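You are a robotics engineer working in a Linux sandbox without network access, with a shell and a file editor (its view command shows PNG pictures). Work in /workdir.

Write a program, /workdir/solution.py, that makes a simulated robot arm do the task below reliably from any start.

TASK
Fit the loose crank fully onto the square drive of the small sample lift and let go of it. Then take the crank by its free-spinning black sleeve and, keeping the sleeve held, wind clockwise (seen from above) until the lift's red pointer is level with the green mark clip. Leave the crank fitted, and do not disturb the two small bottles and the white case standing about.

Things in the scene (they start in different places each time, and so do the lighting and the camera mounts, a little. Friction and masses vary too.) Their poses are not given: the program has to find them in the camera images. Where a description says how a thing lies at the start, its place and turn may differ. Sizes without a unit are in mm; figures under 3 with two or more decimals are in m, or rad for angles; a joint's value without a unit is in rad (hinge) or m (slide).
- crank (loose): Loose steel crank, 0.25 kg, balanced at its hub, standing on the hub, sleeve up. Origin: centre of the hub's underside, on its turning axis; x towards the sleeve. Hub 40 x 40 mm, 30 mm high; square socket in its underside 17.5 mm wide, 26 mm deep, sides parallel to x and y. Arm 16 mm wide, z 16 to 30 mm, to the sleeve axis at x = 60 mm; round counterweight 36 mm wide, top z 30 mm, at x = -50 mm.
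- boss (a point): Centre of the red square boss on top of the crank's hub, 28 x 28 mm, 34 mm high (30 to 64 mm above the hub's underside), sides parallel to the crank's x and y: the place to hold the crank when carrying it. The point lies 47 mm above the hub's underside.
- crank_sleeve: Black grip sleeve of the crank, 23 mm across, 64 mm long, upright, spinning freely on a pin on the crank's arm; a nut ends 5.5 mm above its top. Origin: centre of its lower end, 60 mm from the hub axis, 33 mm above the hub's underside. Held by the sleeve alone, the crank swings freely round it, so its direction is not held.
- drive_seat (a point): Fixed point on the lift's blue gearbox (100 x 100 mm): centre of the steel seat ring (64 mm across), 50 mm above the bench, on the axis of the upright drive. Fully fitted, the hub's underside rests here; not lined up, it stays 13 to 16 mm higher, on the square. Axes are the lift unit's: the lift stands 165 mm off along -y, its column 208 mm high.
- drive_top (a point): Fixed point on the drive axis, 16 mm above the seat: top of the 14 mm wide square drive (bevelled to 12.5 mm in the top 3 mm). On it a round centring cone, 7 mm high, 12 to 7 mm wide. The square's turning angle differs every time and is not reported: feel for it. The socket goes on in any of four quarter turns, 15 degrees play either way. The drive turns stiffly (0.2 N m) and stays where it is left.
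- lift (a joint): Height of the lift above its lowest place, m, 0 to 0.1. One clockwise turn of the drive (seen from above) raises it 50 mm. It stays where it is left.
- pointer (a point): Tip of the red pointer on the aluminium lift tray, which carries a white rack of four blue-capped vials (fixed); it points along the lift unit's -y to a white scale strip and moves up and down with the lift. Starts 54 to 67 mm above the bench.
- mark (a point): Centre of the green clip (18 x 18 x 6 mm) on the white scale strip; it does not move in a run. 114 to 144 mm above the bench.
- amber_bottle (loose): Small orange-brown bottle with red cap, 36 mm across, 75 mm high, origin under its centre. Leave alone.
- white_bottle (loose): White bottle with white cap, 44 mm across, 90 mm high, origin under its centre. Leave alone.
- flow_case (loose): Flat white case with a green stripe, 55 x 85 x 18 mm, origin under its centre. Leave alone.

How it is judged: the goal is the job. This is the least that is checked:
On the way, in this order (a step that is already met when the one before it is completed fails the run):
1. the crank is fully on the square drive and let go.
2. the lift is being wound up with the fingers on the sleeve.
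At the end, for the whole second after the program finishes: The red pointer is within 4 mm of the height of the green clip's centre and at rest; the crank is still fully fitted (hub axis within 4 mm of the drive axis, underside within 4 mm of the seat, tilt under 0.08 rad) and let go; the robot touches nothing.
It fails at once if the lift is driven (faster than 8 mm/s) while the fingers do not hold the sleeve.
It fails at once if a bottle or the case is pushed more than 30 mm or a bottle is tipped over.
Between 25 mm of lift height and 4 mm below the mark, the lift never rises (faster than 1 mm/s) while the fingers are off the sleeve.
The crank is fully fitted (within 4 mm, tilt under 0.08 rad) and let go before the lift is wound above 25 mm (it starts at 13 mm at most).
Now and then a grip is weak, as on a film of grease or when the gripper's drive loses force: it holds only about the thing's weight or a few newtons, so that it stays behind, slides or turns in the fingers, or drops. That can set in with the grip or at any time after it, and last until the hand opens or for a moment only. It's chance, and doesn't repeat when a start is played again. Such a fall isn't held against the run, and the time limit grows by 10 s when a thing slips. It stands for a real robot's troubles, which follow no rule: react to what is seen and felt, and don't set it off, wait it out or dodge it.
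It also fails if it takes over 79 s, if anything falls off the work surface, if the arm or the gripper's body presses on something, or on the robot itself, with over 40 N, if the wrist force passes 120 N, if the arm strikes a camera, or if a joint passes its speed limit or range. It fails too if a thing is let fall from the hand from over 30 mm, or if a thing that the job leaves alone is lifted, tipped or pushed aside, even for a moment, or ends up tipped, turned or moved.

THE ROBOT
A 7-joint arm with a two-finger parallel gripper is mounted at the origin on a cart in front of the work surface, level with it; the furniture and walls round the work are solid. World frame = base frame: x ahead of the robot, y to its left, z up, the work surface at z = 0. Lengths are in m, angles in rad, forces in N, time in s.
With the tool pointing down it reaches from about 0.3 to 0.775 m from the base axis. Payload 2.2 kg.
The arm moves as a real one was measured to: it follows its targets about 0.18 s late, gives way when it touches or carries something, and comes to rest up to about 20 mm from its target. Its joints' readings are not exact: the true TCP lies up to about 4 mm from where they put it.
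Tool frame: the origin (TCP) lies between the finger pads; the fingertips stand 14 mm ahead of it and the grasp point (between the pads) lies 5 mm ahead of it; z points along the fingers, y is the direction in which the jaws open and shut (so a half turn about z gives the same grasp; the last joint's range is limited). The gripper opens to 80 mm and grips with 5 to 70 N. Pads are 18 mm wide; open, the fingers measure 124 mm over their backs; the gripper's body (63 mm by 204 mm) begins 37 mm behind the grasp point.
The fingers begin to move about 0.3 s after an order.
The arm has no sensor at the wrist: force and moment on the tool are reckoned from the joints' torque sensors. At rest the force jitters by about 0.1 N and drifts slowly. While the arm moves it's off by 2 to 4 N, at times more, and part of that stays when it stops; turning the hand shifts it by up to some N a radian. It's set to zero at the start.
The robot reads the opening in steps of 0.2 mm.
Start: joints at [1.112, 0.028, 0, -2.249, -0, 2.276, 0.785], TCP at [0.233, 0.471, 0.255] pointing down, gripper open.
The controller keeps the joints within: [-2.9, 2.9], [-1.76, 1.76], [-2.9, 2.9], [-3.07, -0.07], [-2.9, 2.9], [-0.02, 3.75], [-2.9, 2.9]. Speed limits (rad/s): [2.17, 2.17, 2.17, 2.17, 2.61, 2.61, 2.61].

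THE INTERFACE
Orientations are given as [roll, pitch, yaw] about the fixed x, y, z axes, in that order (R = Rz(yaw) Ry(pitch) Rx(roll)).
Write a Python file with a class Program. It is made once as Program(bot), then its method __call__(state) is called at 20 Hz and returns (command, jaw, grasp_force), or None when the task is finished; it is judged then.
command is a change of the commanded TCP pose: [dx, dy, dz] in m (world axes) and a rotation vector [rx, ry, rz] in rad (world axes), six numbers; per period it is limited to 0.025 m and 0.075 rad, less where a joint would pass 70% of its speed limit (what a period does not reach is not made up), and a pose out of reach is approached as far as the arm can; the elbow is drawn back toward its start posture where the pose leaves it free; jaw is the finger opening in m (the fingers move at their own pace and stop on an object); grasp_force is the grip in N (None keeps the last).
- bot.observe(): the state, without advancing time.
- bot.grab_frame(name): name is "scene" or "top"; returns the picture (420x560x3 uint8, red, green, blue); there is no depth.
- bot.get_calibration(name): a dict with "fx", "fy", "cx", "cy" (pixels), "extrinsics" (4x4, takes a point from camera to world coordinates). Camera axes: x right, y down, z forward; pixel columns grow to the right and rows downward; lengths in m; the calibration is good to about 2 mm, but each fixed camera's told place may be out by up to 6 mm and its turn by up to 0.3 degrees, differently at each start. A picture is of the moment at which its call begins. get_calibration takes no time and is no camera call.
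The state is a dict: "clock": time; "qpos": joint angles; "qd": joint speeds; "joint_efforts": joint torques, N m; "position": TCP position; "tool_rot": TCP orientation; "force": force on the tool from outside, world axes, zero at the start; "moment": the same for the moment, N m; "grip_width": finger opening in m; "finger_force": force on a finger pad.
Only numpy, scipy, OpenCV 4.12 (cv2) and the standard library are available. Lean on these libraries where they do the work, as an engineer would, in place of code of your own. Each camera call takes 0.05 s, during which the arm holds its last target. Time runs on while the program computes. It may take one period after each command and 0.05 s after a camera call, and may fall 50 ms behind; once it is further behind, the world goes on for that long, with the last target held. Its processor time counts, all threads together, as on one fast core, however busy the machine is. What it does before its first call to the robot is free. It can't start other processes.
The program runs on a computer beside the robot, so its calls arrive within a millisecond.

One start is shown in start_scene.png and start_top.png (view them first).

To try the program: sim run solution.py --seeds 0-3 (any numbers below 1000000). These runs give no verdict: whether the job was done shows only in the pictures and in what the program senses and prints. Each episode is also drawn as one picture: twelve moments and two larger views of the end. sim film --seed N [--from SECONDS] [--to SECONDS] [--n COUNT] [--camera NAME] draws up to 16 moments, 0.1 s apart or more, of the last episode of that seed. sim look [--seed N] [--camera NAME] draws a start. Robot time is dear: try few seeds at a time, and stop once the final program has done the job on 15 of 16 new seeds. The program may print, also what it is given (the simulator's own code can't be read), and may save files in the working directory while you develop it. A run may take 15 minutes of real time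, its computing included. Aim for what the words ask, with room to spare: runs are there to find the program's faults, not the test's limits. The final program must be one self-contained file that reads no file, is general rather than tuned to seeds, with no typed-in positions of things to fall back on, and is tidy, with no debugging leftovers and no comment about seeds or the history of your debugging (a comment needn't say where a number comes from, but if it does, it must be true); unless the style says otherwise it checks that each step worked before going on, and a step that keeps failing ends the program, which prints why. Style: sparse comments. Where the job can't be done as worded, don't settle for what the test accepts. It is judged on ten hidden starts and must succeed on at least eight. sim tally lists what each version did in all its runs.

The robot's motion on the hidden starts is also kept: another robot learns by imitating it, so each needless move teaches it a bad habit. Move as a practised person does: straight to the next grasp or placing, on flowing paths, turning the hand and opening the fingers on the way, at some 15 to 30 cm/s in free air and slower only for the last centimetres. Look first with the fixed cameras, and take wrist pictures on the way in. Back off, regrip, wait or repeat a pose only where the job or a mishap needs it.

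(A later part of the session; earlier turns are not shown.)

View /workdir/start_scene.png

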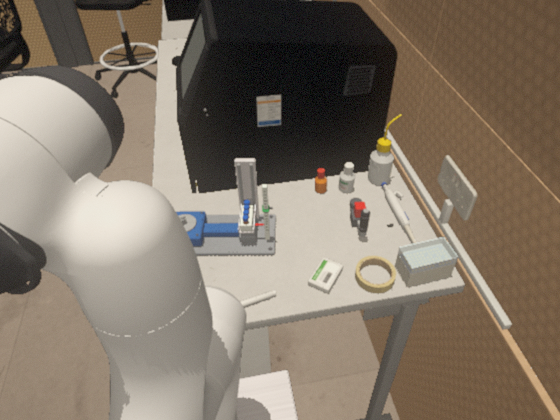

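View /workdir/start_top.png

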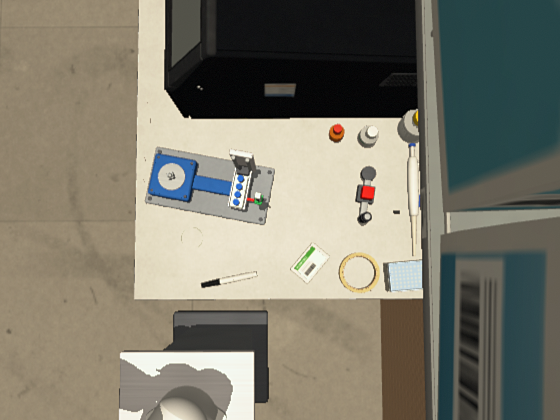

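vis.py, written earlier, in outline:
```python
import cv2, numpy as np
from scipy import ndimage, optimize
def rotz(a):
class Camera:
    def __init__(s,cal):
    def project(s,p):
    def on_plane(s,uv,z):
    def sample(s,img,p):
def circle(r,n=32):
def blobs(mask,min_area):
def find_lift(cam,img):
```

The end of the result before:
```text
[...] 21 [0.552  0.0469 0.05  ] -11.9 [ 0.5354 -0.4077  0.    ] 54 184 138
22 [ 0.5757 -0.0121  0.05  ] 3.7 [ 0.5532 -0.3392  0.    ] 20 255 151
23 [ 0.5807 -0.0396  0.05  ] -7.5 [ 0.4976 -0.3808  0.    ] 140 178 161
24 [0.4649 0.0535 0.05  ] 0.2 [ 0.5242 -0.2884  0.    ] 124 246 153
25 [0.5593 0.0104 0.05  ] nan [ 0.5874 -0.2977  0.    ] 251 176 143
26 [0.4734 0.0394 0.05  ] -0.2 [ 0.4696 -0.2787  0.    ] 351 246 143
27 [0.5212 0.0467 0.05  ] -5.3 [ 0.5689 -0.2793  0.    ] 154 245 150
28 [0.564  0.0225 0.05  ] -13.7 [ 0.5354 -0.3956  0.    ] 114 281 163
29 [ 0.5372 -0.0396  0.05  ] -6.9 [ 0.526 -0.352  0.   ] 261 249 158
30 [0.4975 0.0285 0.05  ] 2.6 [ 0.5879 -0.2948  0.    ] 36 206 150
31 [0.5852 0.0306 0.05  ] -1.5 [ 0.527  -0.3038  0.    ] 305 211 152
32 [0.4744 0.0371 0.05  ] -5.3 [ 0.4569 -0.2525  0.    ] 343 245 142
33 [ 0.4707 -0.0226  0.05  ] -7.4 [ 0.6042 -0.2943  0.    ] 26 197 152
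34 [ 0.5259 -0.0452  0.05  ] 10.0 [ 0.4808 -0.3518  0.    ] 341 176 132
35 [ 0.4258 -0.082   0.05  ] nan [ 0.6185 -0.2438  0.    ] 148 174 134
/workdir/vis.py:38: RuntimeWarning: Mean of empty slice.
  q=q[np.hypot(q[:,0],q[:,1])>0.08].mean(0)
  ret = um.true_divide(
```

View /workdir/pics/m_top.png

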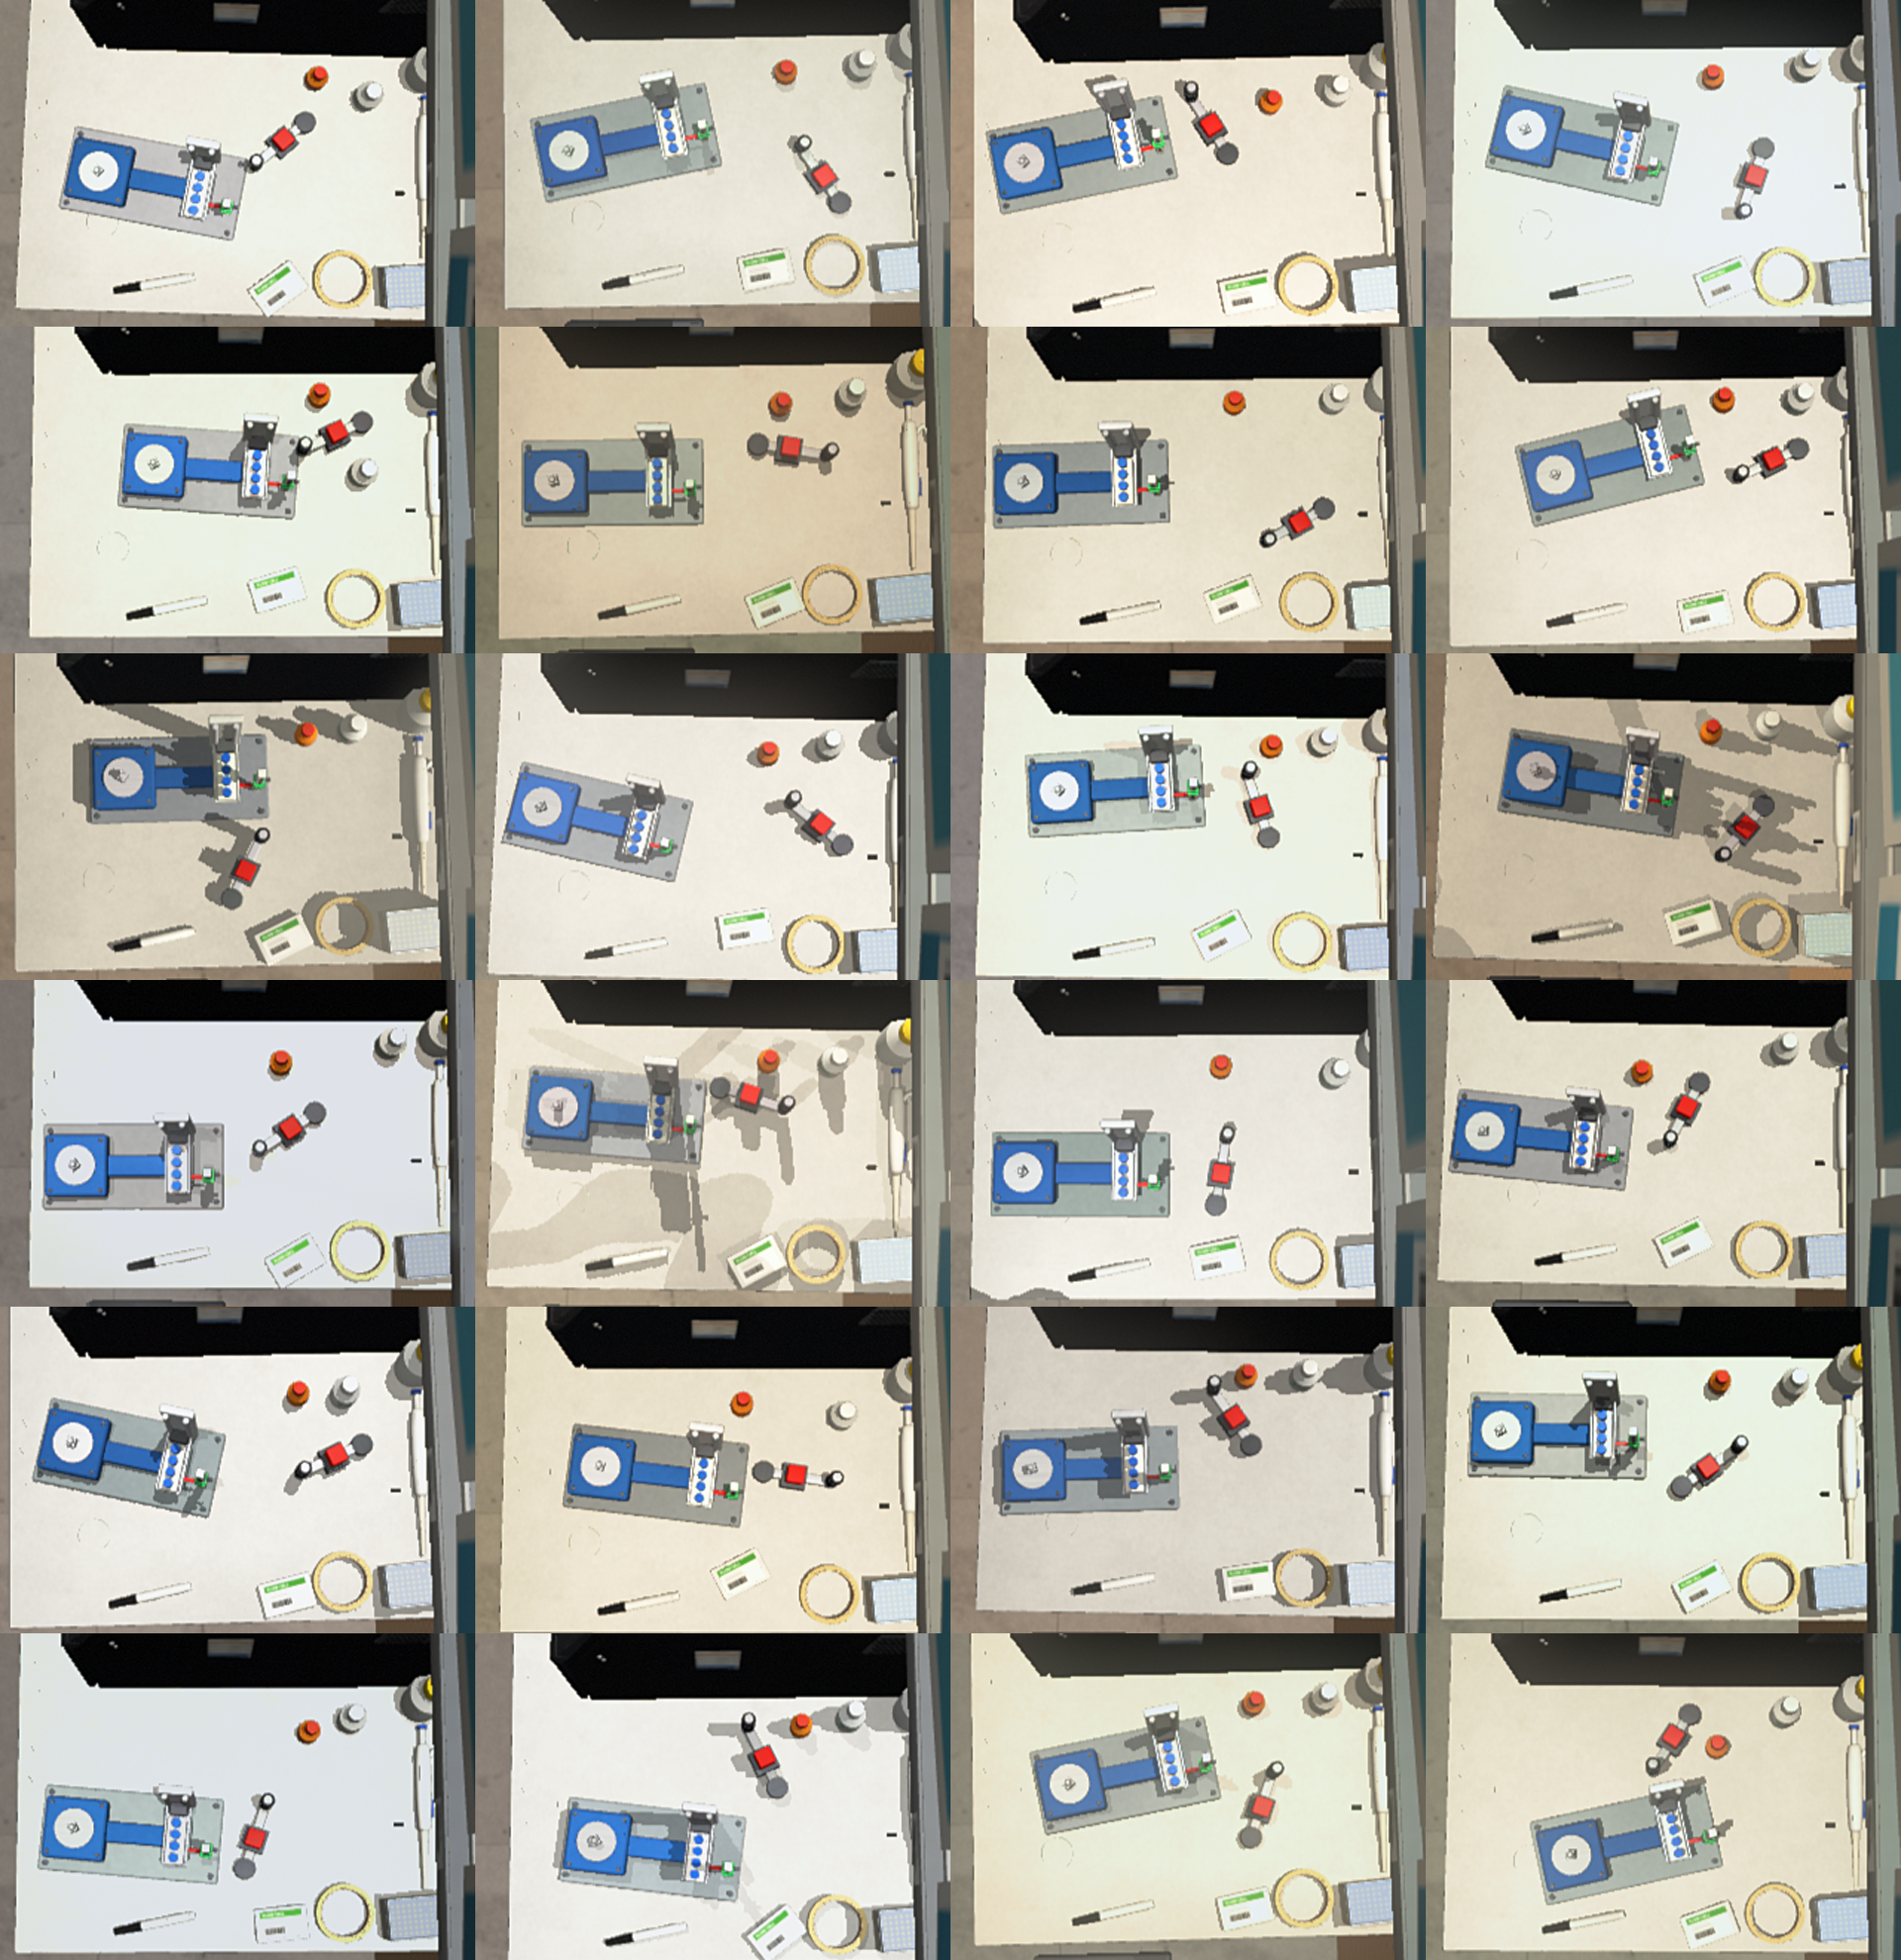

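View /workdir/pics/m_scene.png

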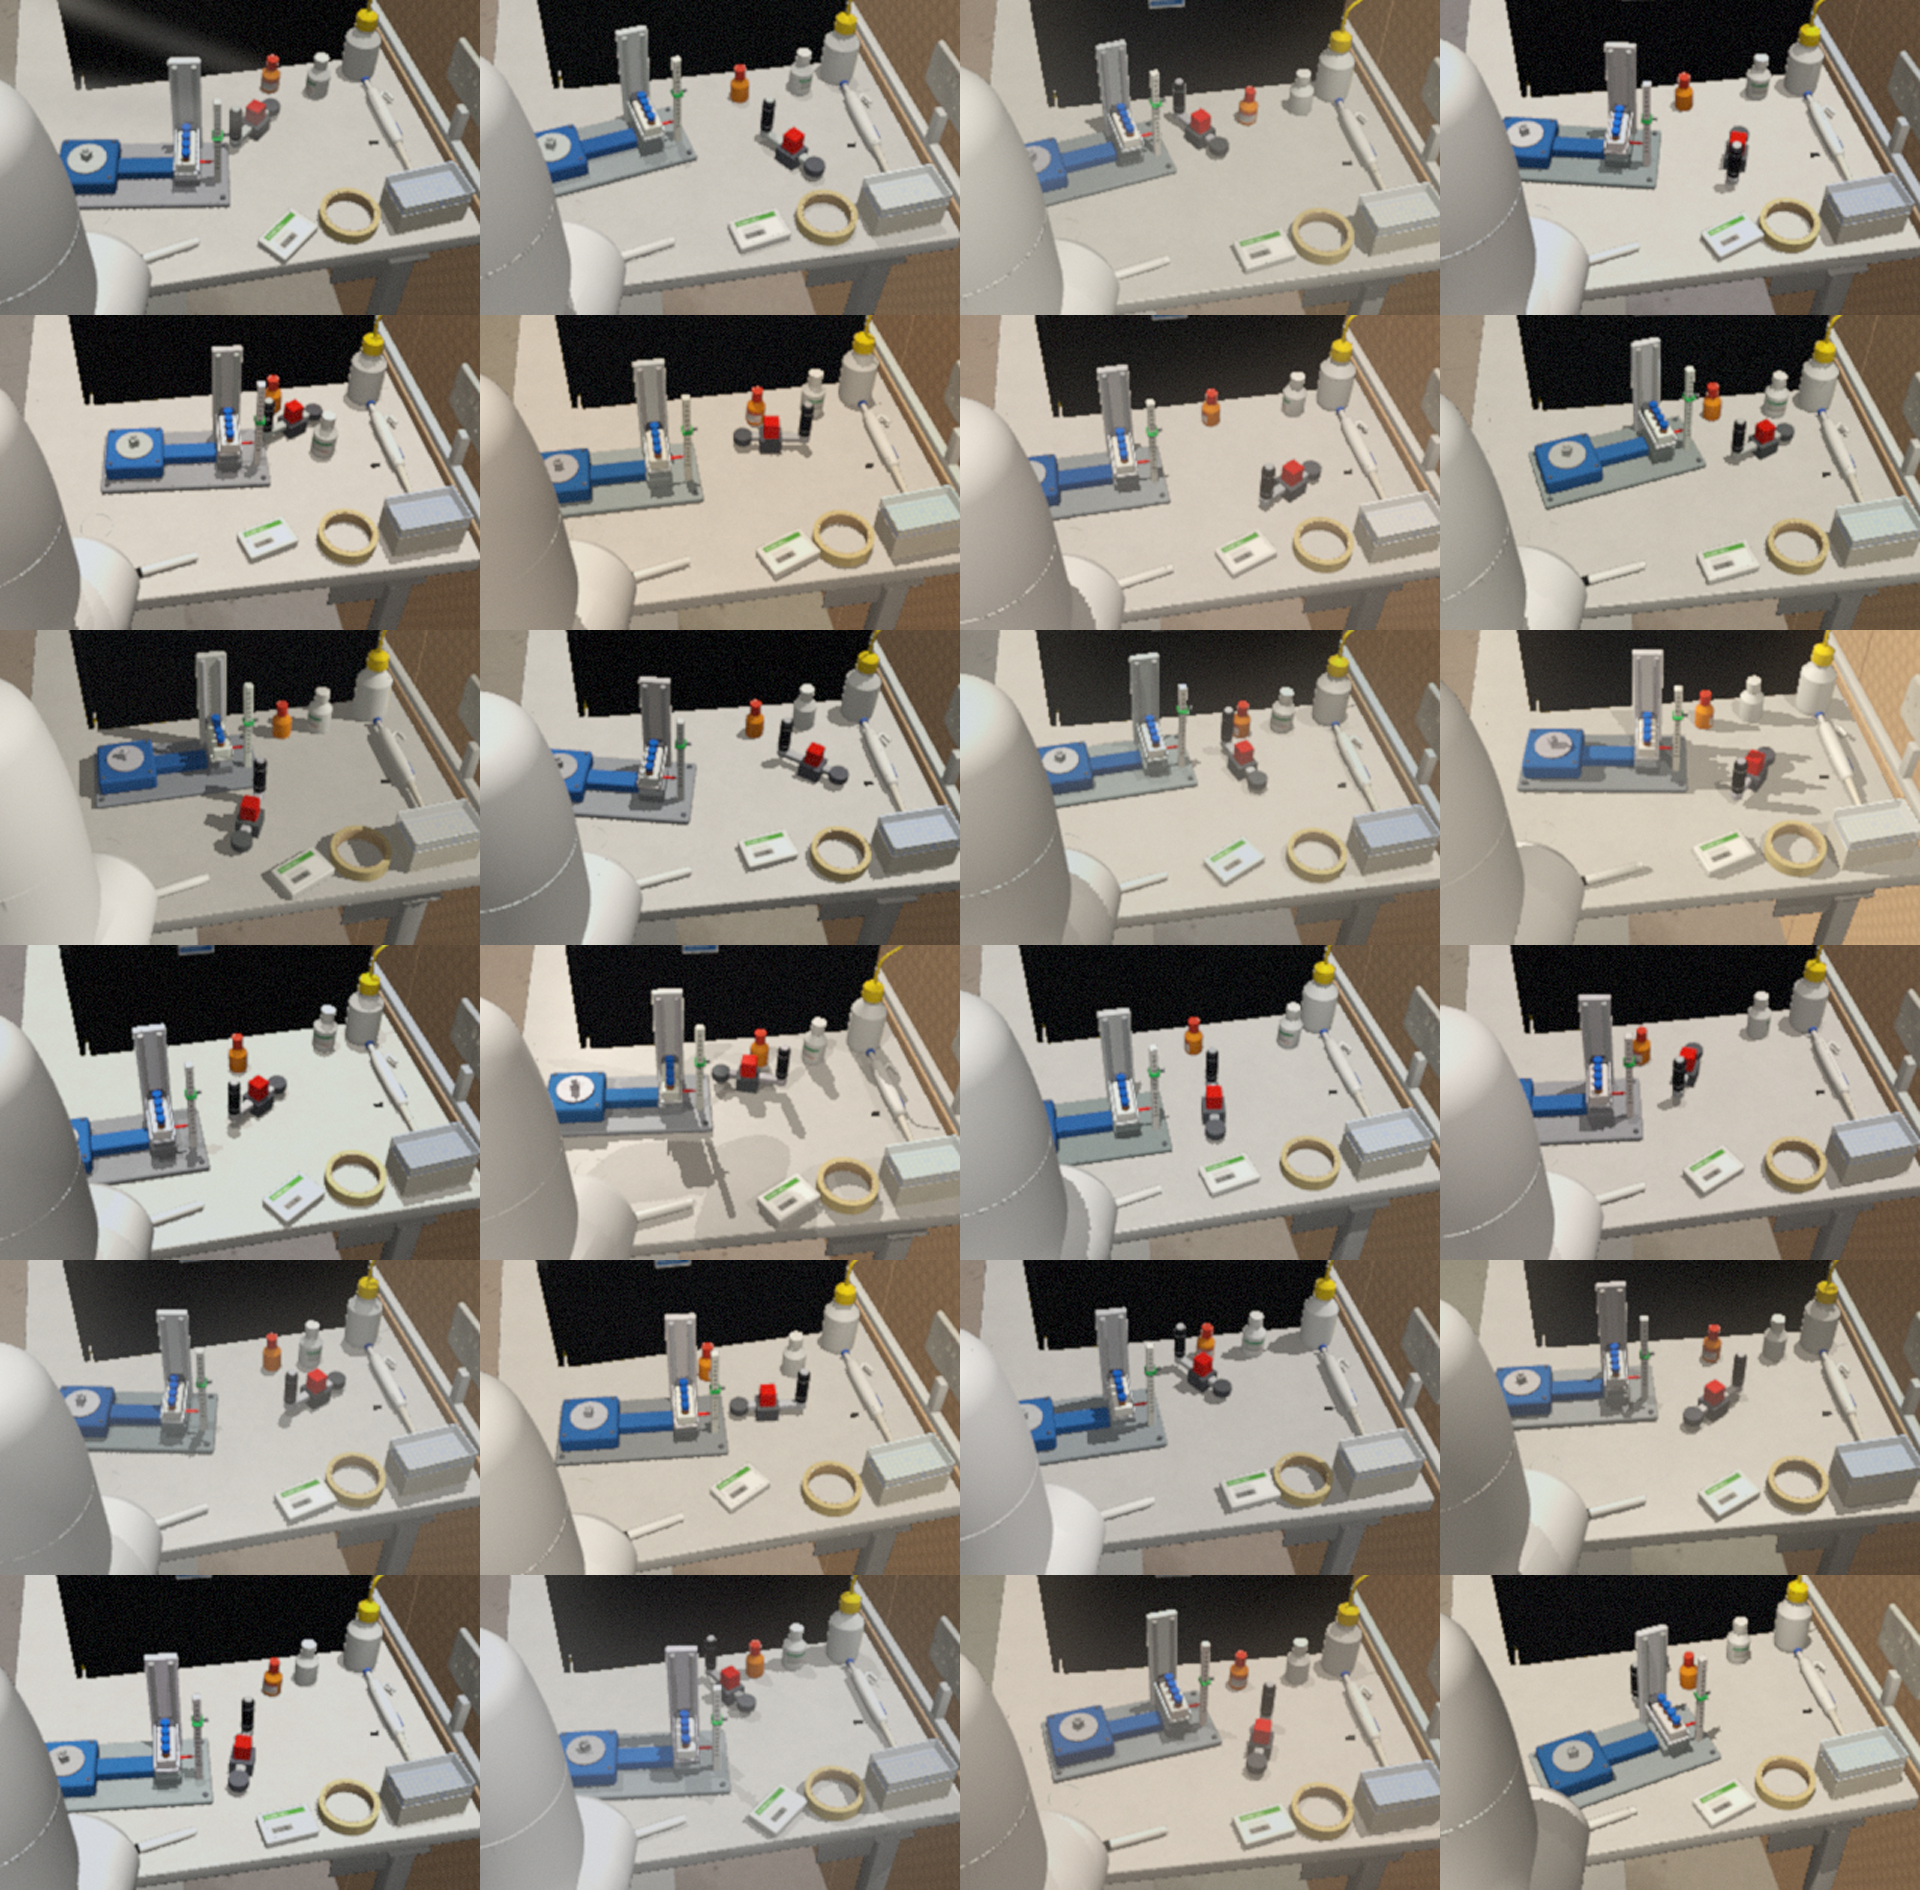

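```bash
cd /workdir; cat > tri.py <<'E'
from vis import *
import pickle
np.set_printoptions(precision=4,suppress=True,linewidth=200)
def tri(cams,uvs):
    A=0;b=0
    for c,u in zip(cams,uvs):
        d=c.on_plane(u,0)-c.t; d/=np.linalg.norm(d); P=np.eye(3)-np.outer(d,d); A=A+P; b=b+P@c.t
    return np.linalg.solve(A,b)
L=[];Y=[];AM=[]
acc=0
for i in range(36):
    d=pickle.load(open(f"data/{i}.pkl","rb")); ct,cs=Camera(d['top_cal']),Camera(d['scene_cal'])
    uv=[];yv=[]
    for c,im in ((ct,d['top'][0]),(cs,d['scene'][0])):
        g=im.mean(2); u0=c.project([0.715,-0.22,0.22])
        dark=g<90
        B=[b for b in blobs(~dark,60) if b[0]<1500]
        b=min(B,key=lambda b:np.linalg.norm(b[1]-u0)); uv.append(b[1])
        r,gg,bb=np.moveaxis(im.astype(float),2,0)
        B=blobs((bb<0.35*gg)&(gg>0.75*r)&(gg>90),60); yv.append(max(B,key=lambda b:b[0])[1] if B else None)
    L.append(tri((ct,cs),uv))
    if yv[0] is not None and yv[1] is not None: Y.append(tri((ct,cs),yv))
print(np.median(L,0),np.array(L)[:8]); print(np.array(Y))
d=pickle.load(open(f"data/6.pkl","rb"))
f=lambda im:cv2.resize(np.clip((im[...,::-1]/255.)**0.5*255,0,255).astype(np.uint8),None,fx=3,fy=3)
cv2.imwrite('pics/z1.png',np.vstack([f(d['top'][0][:170,120:460]),f(d['scene'][0][:230,120:460])]))
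log=pickle.load(open('data/exp1.pk','rb'))[0]
t=np.array([l[0]['clock'] for l in log]); x=np.array([l[0]['position'] for l in log]); u=np.array([l[1] for l in log])
tt=np.arange(0,t[-1],0.005)
from scipy import signal
for (a,b,ax) in ((0.1,2.6,1),(0.1,2.6,0),(5.6,7.3,2),(13.5,15.4,2),(15.7,17.9,1),(18.2,20,2)):
    def res(p):
        U=u[np.clip(np.searchsorted(t,tt)-1,0,None),ax]
        y=signal.lsim(([1],[p[1],p[0],1]),U-U[0],tt)[1]+U[0]
        k=(t>a)&(t<b); r=np.interp(t[k]-p[2],tt,y)-x[k,ax]; return (r-r.mean())*1e3
    o=optimize.least_squares(res,[.15,.004,.02],bounds=([0,1e-5,0],[1,1,.2])); print(a,ax,o.x,np.std(o.fun))
E
python3 tri.py
```

View /workdir/pics/z1.png

```text
Traceback (most recent call last):
  File "/workdir/tri.py", line 18, in <module>
    b=min(B,key=lambda b:np.linalg.norm(b[1]-u0)); uv.append(b[1])
ValueError: min() iterable argument is empty
```

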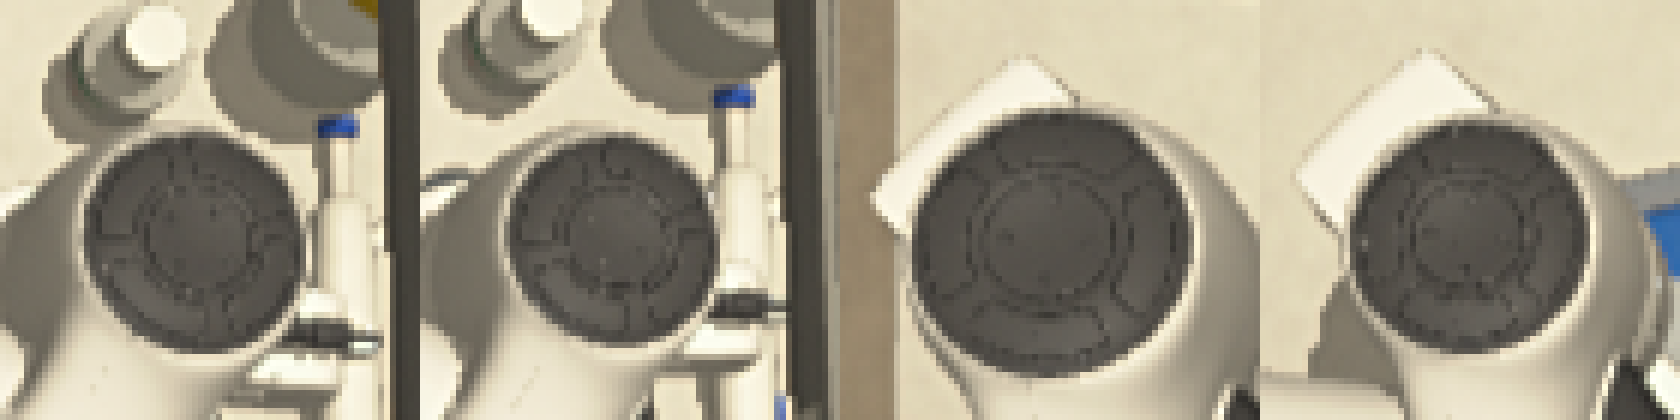

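```bash
cd /workdir; sed -i 's/b=min(B,key=lambda b:np.linalg.norm(b\[1\]-u0)); uv.append(b\[1\])/uv.append(min(B,key=lambda b:np.linalg.norm(b[1]-u0))[1] if B else u0+50)/; s/dark=g<90/dark=g<60/' tri.py; python3 tri.py
```

View /workdir/pics/z1.png

```text
[ 0.7073 -0.2215  0.2621] [[ 0.7135 -0.225   0.2573]
 [ 0.7031 -0.218   0.2656]
 [ 0.7178 -0.2196  0.2526]
 [ 0.7094 -0.2232  0.2636]
 [ 0.7017 -0.2201  0.2661]
 [ 0.7069 -0.2207  0.2664]
 [ 0.7084 -0.2207  0.2688]
 [ 0.7124 -0.2219  0.2562]]
[[ 0.6851 -0.5419  0.1207]
 [ 0.6877 -0.5419  0.1237]
 [ 0.6791 -0.5353  0.1399]
 [ 0.6733 -0.5324  0.1307]
 [ 0.6772 -0.5302  0.1356]
 [ 0.6792 -0.5406  0.123 ]
 [ 0.6882 -0.5364  0.1333]]
0.1 1 [0.0672 0.0098 0.1422] 1.7004417753655168
0.1 0 [0.1329 0.     0.    ] 3.2927443639828
5.6 2 [0.0589 0.0057 0.1638] 0.716176710518382
13.5 2 [0.0431 0.0085 0.1716] 2.3391719907472233
15.7 1 [0.0799 0.0119 0.1173] 1.3396922722021618
18.2 2 [0.054  0.0018 0.1821] 1.1120002593790925
```

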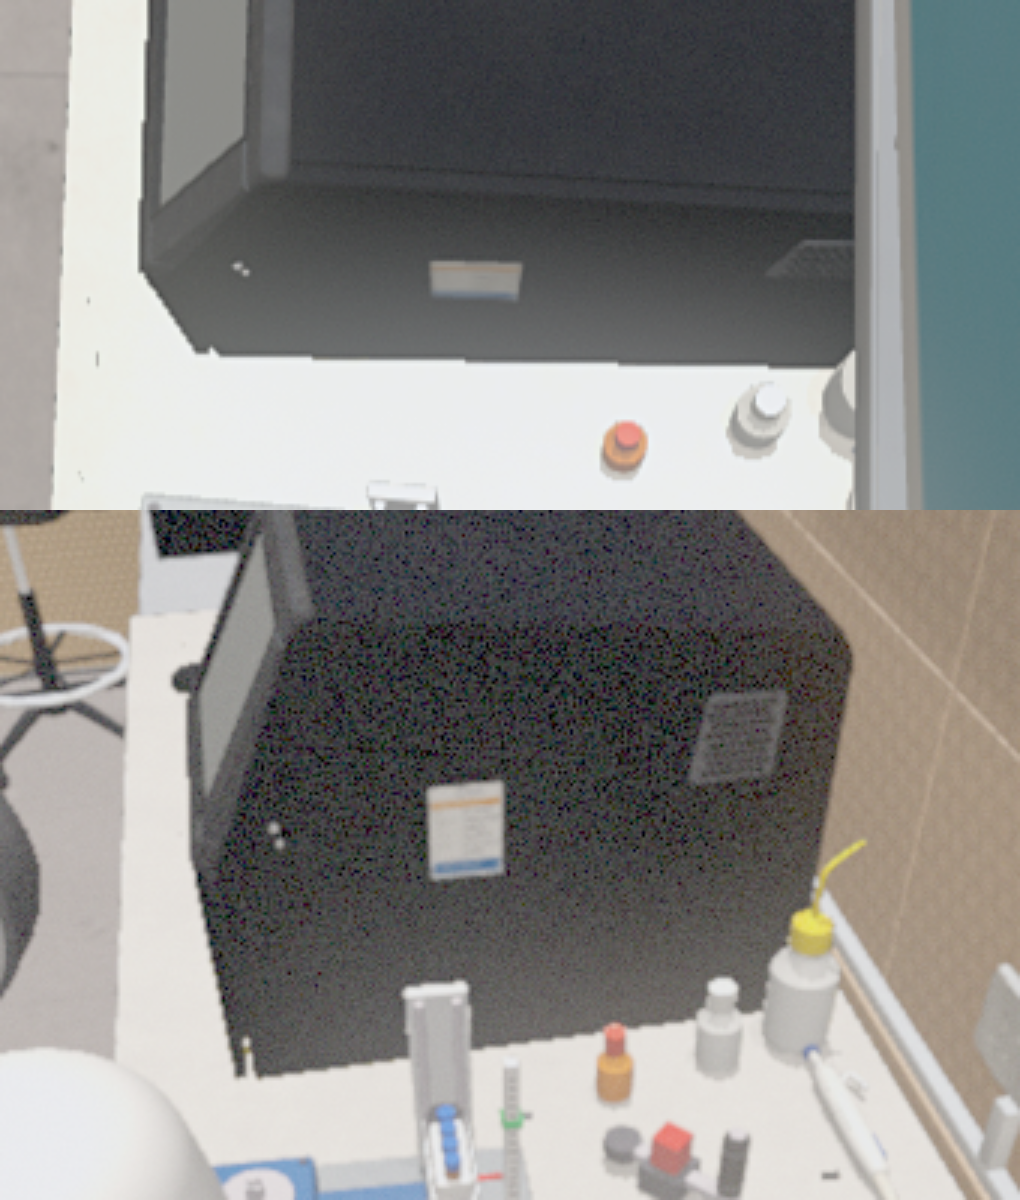

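```bash
cd /workdir; cat > part1.py <<'E'
"""Fit the crank on the sample lift and wind the lift up to the green mark.

Places are in the world as the top camera sees it. A hand pose is
[x, y, z, yaw, lean] of the grasp point, lean being about the jaw axis.
"""
import cv2
import numpy as np
from scipy import ndimage, optimize
from scipy.spatial.transform import Rotation

SEAT_Z = 0.050
CONE_TIP_Z = 0.073
BOSS_Z = 0.047
CRANK_RADIUS = 0.060
SLEEVE_GRIP_Z = 0.130
RISE_PER_RAD = 0.050 / (2 * np.pi)
SCALE_X, SCALE_Y = -0.020, -0.215       # scale strip in the lift's frame
CAP_HEIGHT, CAP_RADIUS = 0.288, 0.033   # dark wrist cap, above the grasp point
BOSS_OPENING, SLEEVE_OPENING = 0.050, 0.046
GRIP_FORCE = 50.0
PERIOD, LAG = 0.05, 0.2

# Parts of the lift unit in its own frame: x range, y range, top.
LIFT_PARTS = [(-0.050, 0.050, -0.050, 0.050, 0.050), (-0.010, 0.010, -0.010, 0.010, CONE_TIP_Z),
              (-0.066, 0.066, -0.237, 0.066, 0.010), (-0.017, 0.017, -0.150, 0.000, 0.032),
              (0.043, 0.065, -0.190, -0.140, 0.208), (-0.029, -0.011, -0.228, -0.206, 0.208),
              (-0.046, 0.048, -0.186, -0.144, 0.112)]
RAISED_RACK = (-0.041, 0.048, -0.180, -0.150, 0.195)


class Failure(Exception):
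    pass


def rot_z(angle):
    c, s = np.cos(angle), np.sin(angle)
    return np.array([[c, -s, 0], [s, c, 0], [0, 0, 1.0]])


def wrap(angle, span=2 * np.pi):
    return (angle + span / 2) % span - span / 2


def smoothstep(u):
    u = np.clip(u, 0, 1)
    return u * u * (3 - 2 * u)


def circle(radius, n=32):
    a = np.arange(n) * 2 * np.pi / n
    return radius * np.stack([np.cos(a), np.sin(a), 0 * a], axis=1)


def grid(xs, ys, zs):
    return np.stack(np.meshgrid(xs, ys, zs, indexing="ij"), axis=-1).reshape(-1, 3)


def placed(points, origin, yaw):
    """Points (n, 3) turned by each yaw and moved to each origin."""
    c, s = np.cos(yaw)[..., None], np.sin(yaw)[..., None]
    x, y, z = points.T
    return np.stack([c * x - s * y, s * x + c * y, z + 0 * c], axis=-1) + np.asarray(origin)[..., None, :]


# ---------------------------------------------------------------- seeing

class Camera:
    def __init__(self, calibration):
        pose = np.asarray(calibration["extrinsics"])
        self.rot, self.origin = pose[:3, :3], pose[:3, 3]
        self.focal = np.array([calibration["fx"], calibration["fy"]])
        self.centre = np.array([calibration["cx"], calibration["cy"]])

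    def project(self, points):
        p = (np.asarray(points) - self.origin) @ self.rot
        return p[..., :2] / p[..., 2:] * self.focal + self.centre

    def on_plane(self, pixels, level, normal=(0, 0, 1)):
        uv = (np.asarray(pixels, float) - self.centre) / self.focal
        rays = np.concatenate([uv, np.ones_like(uv[..., :1])], axis=-1) @ self.rot.T
        return self.origin + rays * ((level - self.origin @ normal) / (rays @ normal))[..., None]

    def sample(self, plane, points):
        uv = self.project(points)
        return ndimage.map_coordinates(plane, [uv[..., 1], uv[..., 0]], order=1, mode="nearest")


def channels(image):
    return cv2.split(image.astype(np.float32))


def blobs(mask, least, most=np.inf):
    n, labels, stats, centres = cv2.connectedComponentsWithStats(mask.astype(np.uint8))
    return [(centres[i], labels == i) for i in range(1, n) if least <= stats[i, cv2.CC_STAT_AREA] <= most]


def pixels_of(mask):
    return np.argwhere(mask)[:, ::-1]


def fit_disc(camera, plane, centre, radius, reach):
    """Centre and edge contrast of the level disc near `centre` that is darker than its surround."""
    inner, outer = circle(radius - 0.002, 48), circle(radius + 0.002, 48)
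    for span, n in ((reach, 13), (reach / 5, 7), (reach / 15, 7)):
        steps = np.linspace(-span, span, n)
        tries = centre + grid(steps, steps, [0])
        contrast = (camera.sample(plane, tries[:, None] + outer)
                    - camera.sample(plane, tries[:, None] + inner)).mean(axis=1)
        centre = tries[contrast.argmax()]
    return centre, contrast.max()


def find_lift(camera, image):
    """Foot of the drive axis and yaw of the lift unit."""
    r, g, b = channels(image)
    blueness = (b - r) / (b + r + 20)
    blue = (blueness > 0.14) & (b > g + 6)
    for centre, hole in blobs(~blue, 350, 800):
        seat = camera.on_plane(centre, SEAT_Z)
        if camera.sample(blue.astype(np.float32), seat + circle(0.041)).mean() > 0.8:
            break
    else:
        raise Failure("the lift's seat ring is not in sight")
    foot = fit_disc(camera, b - r, seat, 0.032, 0.003)[0] * [1, 1, 0]
    duct = grid(np.linspace(-0.016, 0.016, 9), np.linspace(-0.135, -0.075, 7), [0.03])
    yaws = np.arange(-np.pi, np.pi, 0.02)
    yaw = yaws[camera.sample(blueness, placed(duct, foot, yaws)).mean(axis=1).argmax()]
    caps = (camera.on_plane(pixels_of(blue), 0.10) - foot) @ rot_z(yaw)
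    caps = caps[(abs(caps[:, 0]) < 0.05) & (abs(caps[:, 1] + 0.165) < 0.011)]
    if len(caps) > 60:
        yaw += np.percentile(caps[:, 0], [8, 92]).mean() / 0.165
    return foot, yaw


def find_crank(camera, image, level=0.0):
    """Origin and yaw of the crank standing upright at height `level`, or None."""
    r, g, b = channels(image)
    grey = np.log(r + g + b + 40)
    redness = (r - g) / (r + g + 20)
    yaws = np.arange(-np.pi, np.pi, 0.025)
    square = np.concatenate([placed(grid([1], np.linspace(-0.7, 0.7, 5), [0]), np.zeros(3), k * np.pi / 2)
                             for k in np.arange(4)])
    best, found = 0.0, None
    for centre, _ in blobs((redness > 0.28) & (g - b < 0.15 * r), 90, 260):
        origin = camera.on_plane(centre, level + BOSS_Z + 0.003) - [0, 0, BOSS_Z + 0.003]

        def mean(plane, points):
            return camera.sample(plane, placed(points, origin, yaws)).mean(axis=1)

        weight = mean(grey, circle(0.021, 16) + [-0.05, 0, 0.03]) - mean(grey, circle(0.015, 16) + [-0.05, 0, 0.03])
        nut = mean(grey, circle(0.003, 6) + [0.06, 0, 0.1025]) - mean(grey, circle(0.0105, 12) + [0.06, 0, 0.097])
        boss = mean(redness, square * 0.011 + [0, 0, 0.06]) - mean(redness, square * 0.017 + [0, 0, 0.06])
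        score = np.where((weight > 0.05) & (nut > 0.25) & (boss > 0.12), weight + nut + 2 * boss, 0)
        if score.max() > best:
            best, found = score.max(), (origin, yaws[score.argmax()])
    return found


def find_bottles(top, top_image, scene, scene_image, crank):
    """Upright things as (x, y, radius, height): the two bottles and the wash bottle."""
    found = []
    r, g, b = channels(top_image)
    for _, mask in blobs((r > 1.9 * b + 10) & (r > 1.3 * g), 110, 400):
        if np.mean((g - b)[mask] > 0.15 * r[mask]) > 0.3:
            x, y, _ = top.on_plane(pixels_of(mask).mean(axis=0), 0.040)
            found.append((x, y, 0.020, 0.075))
    # A white cap: a bright disc with a darker rim all round.
    grey = np.log(r + g + b + 40)
    level = cv2.blur(grey, (5, 5))
    rims = np.stack([np.roll(grey, (int(round(v)), int(round(u))), axis=(0, 1)) for u, v, _ in circle(7, 16)])
    score = level - np.median(rims, axis=0)
    return found, score


def find_machine(camera, image):
    """Mask of the big black machine."""
    light = image.max(axis=2)
    dark = cv2.morphologyEx((light < 0.5 * np.percentile(light, 85)).astype(np.uint8), cv2.MORPH_OPEN, np.ones((15, 15)))
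    return dark
E
cat > t1.py <<'E'
from part1 import *
import pickle,time
T=[];S=[]
for i in range(36):
    d=pickle.load(open(f"data/{i}.pkl","rb")); ct,cs=Camera(d['top_cal']),Camera(d['scene_cal']); im=d['top'][0]
    t=time.process_time()
    f,y=find_lift(ct,im); c=find_crank(ct,im); t=time.process_time()-t
    B,sc=find_bottles(ct,im,cs,d['scene'][0],c)
    print(i,f.round(4),round(np.degrees(y),1),c and (c[0].round(4),round(np.degrees(c[1]))),np.round(B,3).tolist(),round(t,3))
    u=ct.project([0.645,-0.44,0.07]).astype(int) if i!=16 else ct.project([0.54,-0.43,0.07]).astype(int)
    T.append(cv2.resize(im[u[1]-30:u[1]+30,u[0]-30:u[0]+30,::-1],None,fx=5,fy=5,interpolation=0))
cv2.imwrite('pics/z1.png',np.vstack([np.hstack(T[i:i+6]) for i in range(0,36,6)]))
E
python3 t1.py
```

View /workdir/pics/z1.png

```text
0 [ 0.4765 -0.09    0.    ] 10.9 (array([ 0.4443, -0.3917,  0.    ]), 84) [[0.642, -0.363, 0.02, 0.075]] 0.079
1 [ 0.5168 -0.0552  0.    ] 10.1 (array([ 0.5413, -0.4251,  0.    ]), 177) [[0.657, -0.353, 0.02, 0.075]] 0.055
2 [0.4985 0.0191 0.    ] -14.6 (array([ 0.4831, -0.35  ,  0.    ]), 46) [[0.642, -0.369, 0.02, 0.075]] 0.062
3 [ 0.5681 -0.003   0.    ] 5.1 (array([ 0.4506, -0.3119,  0.    ]), 149) [[0.645, -0.322, 0.02, 0.075]] 0.056
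4 [0.4858 0.0287 0.    ] -15.0 (array([ 0.5282, -0.2795,  0.    ]), 19) [[0.646, -0.359, 0.02, 0.075]] 0.054
5 [0.5485 0.0199 0.    ] -9.1 (array([ 0.4364, -0.3017,  0.    ]), -167) [[0.632, -0.319, 0.02, 0.075]] 0.057
6 [ 0.5206 -0.0064  0.    ] -5.7 (array([ 0.5114, -0.366 ,  0.    ]), -141) [[0.64, -0.347, 0.02, 0.075]] 0.055
7 [ 0.4767 -0.0193  0.    ] 9.6 (array([ 0.4792, -0.3634,  0.    ]), -126) [[0.648, -0.308, 0.02, 0.075]] 0.055
8 [ 0.5448 -0.0243  0.    ] 6.2 (array([ 0.4788, -0.3556,  0.    ]), -8) [[0.641, -0.343, 0.02, 0.075]] 0.056
9 [0.59   0.0452 0.    ] -0.7 (array([ 0.5481, -0.2955,  0.    ]), 104) [[0.656, -0.341, 0.02, 0.075]] 0.06
10 [0.5296 0.0472 0.    ] -12.8 (array([ 0.4733, -0.33  ,  0.    ]), 155) [[0.653, -0.312, 0.02, 0.075]] 0.06
11 [ 0.4912 -0.0684  0.    ] -16.1 (array([ 0.5649, -0.3464,  0.    ]), 46) [[0.639, -0.369, 0.02, 0.075]] 0.057
12 [ 0.5007 -0.0037  0.    ] -12.2 (array([ 0.5596, -0.3012,  0.    ]), 132) [[0.665, -0.355, 0.02, 0.075]] 0.059
13 [0.5292 0.0137 0.    ] 8.0 (array([ 0.4811, -0.391 ,  0.    ]), 35) [[0.651, -0.335, 0.02, 0.075]] 0.054
14 [0.539  0.0418 0.    ] 8.2 (array([ 0.5916, -0.256 ,  0.    ]), 31) [[0.63, -0.353, 0.02, 0.075]] 0.055
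15 [0.57  0.004 0.   ] -15.4 (array([ 0.4948, -0.3593,  0.    ]), 159) [[0.657, -0.295, 0.02, 0.075]] 0.053
16 [ 0.5504 -0.0871  0.    ] -6.5 (array([ 0.6017, -0.3831,  0.    ]), 115) [[0.665, -0.357, 0.02, 0.075]] 0.056
17 [0.5174 0.0306 0.    ] -2.5 (array([ 0.564 , -0.3431,  0.    ]), -101) [[0.635, -0.33, 0.02, 0.075]] 0.052
18 [0.5349 0.0572 0.    ] -1.0 (array([ 0.4668, -0.3864,  0.    ]), 119) [[0.665, -0.285, 0.02, 0.075]] 0.058
19 [ 0.5514 -0.0488  0.    ] 10.6 (array([ 0.5706, -0.4006,  0.    ]), 115) [[0.671, -0.324, 0.02, 0.075]] 0.057
20 [ 0.5807 -0.0631  0.    ] -1.8 (array([ 0.4272, -0.2572,  0.    ]), -27) [[0.648, -0.361, 0.02, 0.075]] 0.061
21 [0.5517 0.0468 0.    ] -14.5 (array([ 0.535 , -0.4073,  0.    ]), 53) [[0.652, -0.321, 0.02, 0.075]] 0.057
22 [ 0.5756 -0.0124  0.    ] 1.8 (array([ 0.5527, -0.3389,  0.    ]), 19) [[0.654, -0.358, 0.02, 0.075]] 0.056
23 [ 0.5806 -0.04    0.    ] -9.9 (array([ 0.4974, -0.3806,  0.    ]), 141) [[0.654, -0.322, 0.02, 0.075]] 0.054
24 [0.4644 0.0531 0.    ] -2.2 (array([ 0.5241, -0.2882,  0.    ]), 125) [[0.631, -0.273, 0.02, 0.075]] 0.061
25 [0.559  0.0102 0.    ] -6.3 (array([ 0.5865, -0.2974,  0.    ]), -108) [[0.644, -0.328, 0.02, 0.075]] 0.062
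26 [0.4734 0.0392 0.    ] -2.9 (array([ 0.4692, -0.2786,  0.    ]), -10) [[0.645, -0.28, 0.02, 0.075]] 0.06
27 [0.521  0.0468 0.    ] -7.2 (array([ 0.5685, -0.2791,  0.    ]), 154) [[0.627, -0.205, 0.02, 0.075]] 0.061
28 [0.5636 0.0225 0.    ] -16.0 (array([ 0.5354, -0.3953,  0.    ]), 115) [[0.638, -0.338, 0.02, 0.075]] 0.058
29 [ 0.5371 -0.0396  0.    ] -9.2 (array([ 0.5256, -0.3519,  0.    ]), -98) [[0.641, -0.266, 0.02, 0.075]] 0.054
30 [0.4973 0.0287 0.    ] 0.3 (array([ 0.5874, -0.2946,  0.    ]), 35) [[0.658, -0.314, 0.02, 0.075]] 0.058
31 [0.5847 0.0307 0.    ] -3.0 (array([ 0.5264, -0.3035,  0.    ]), -55) [[0.669, -0.325, 0.02, 0.075]] 0.05
32 [0.4744 0.0368 0.    ] -7.7 (array([ 0.4569, -0.2524,  0.    ]), -18) [[0.631, -0.343, 0.02, 0.075]] 0.06
33 [ 0.4705 -0.0224  0.    ] -9.6 (array([ 0.6038, -0.2941,  0.    ]), 26) [[0.657, -0.355, 0.02, 0.075]] 0.055
34 [ 0.5255 -0.0454  0.    ] 7.8 (array([ 0.4806, -0.3513,  0.    ]), -20) [[0.65, -0.345, 0.02, 0.075]] 0.058
35 [ 0.426  -0.0822  0.    ] 9.9 (array([ 0.618 , -0.2438,  0.    ]), 148) [[0.603, -0.314, 0.02, 0.075]] 0.053
```

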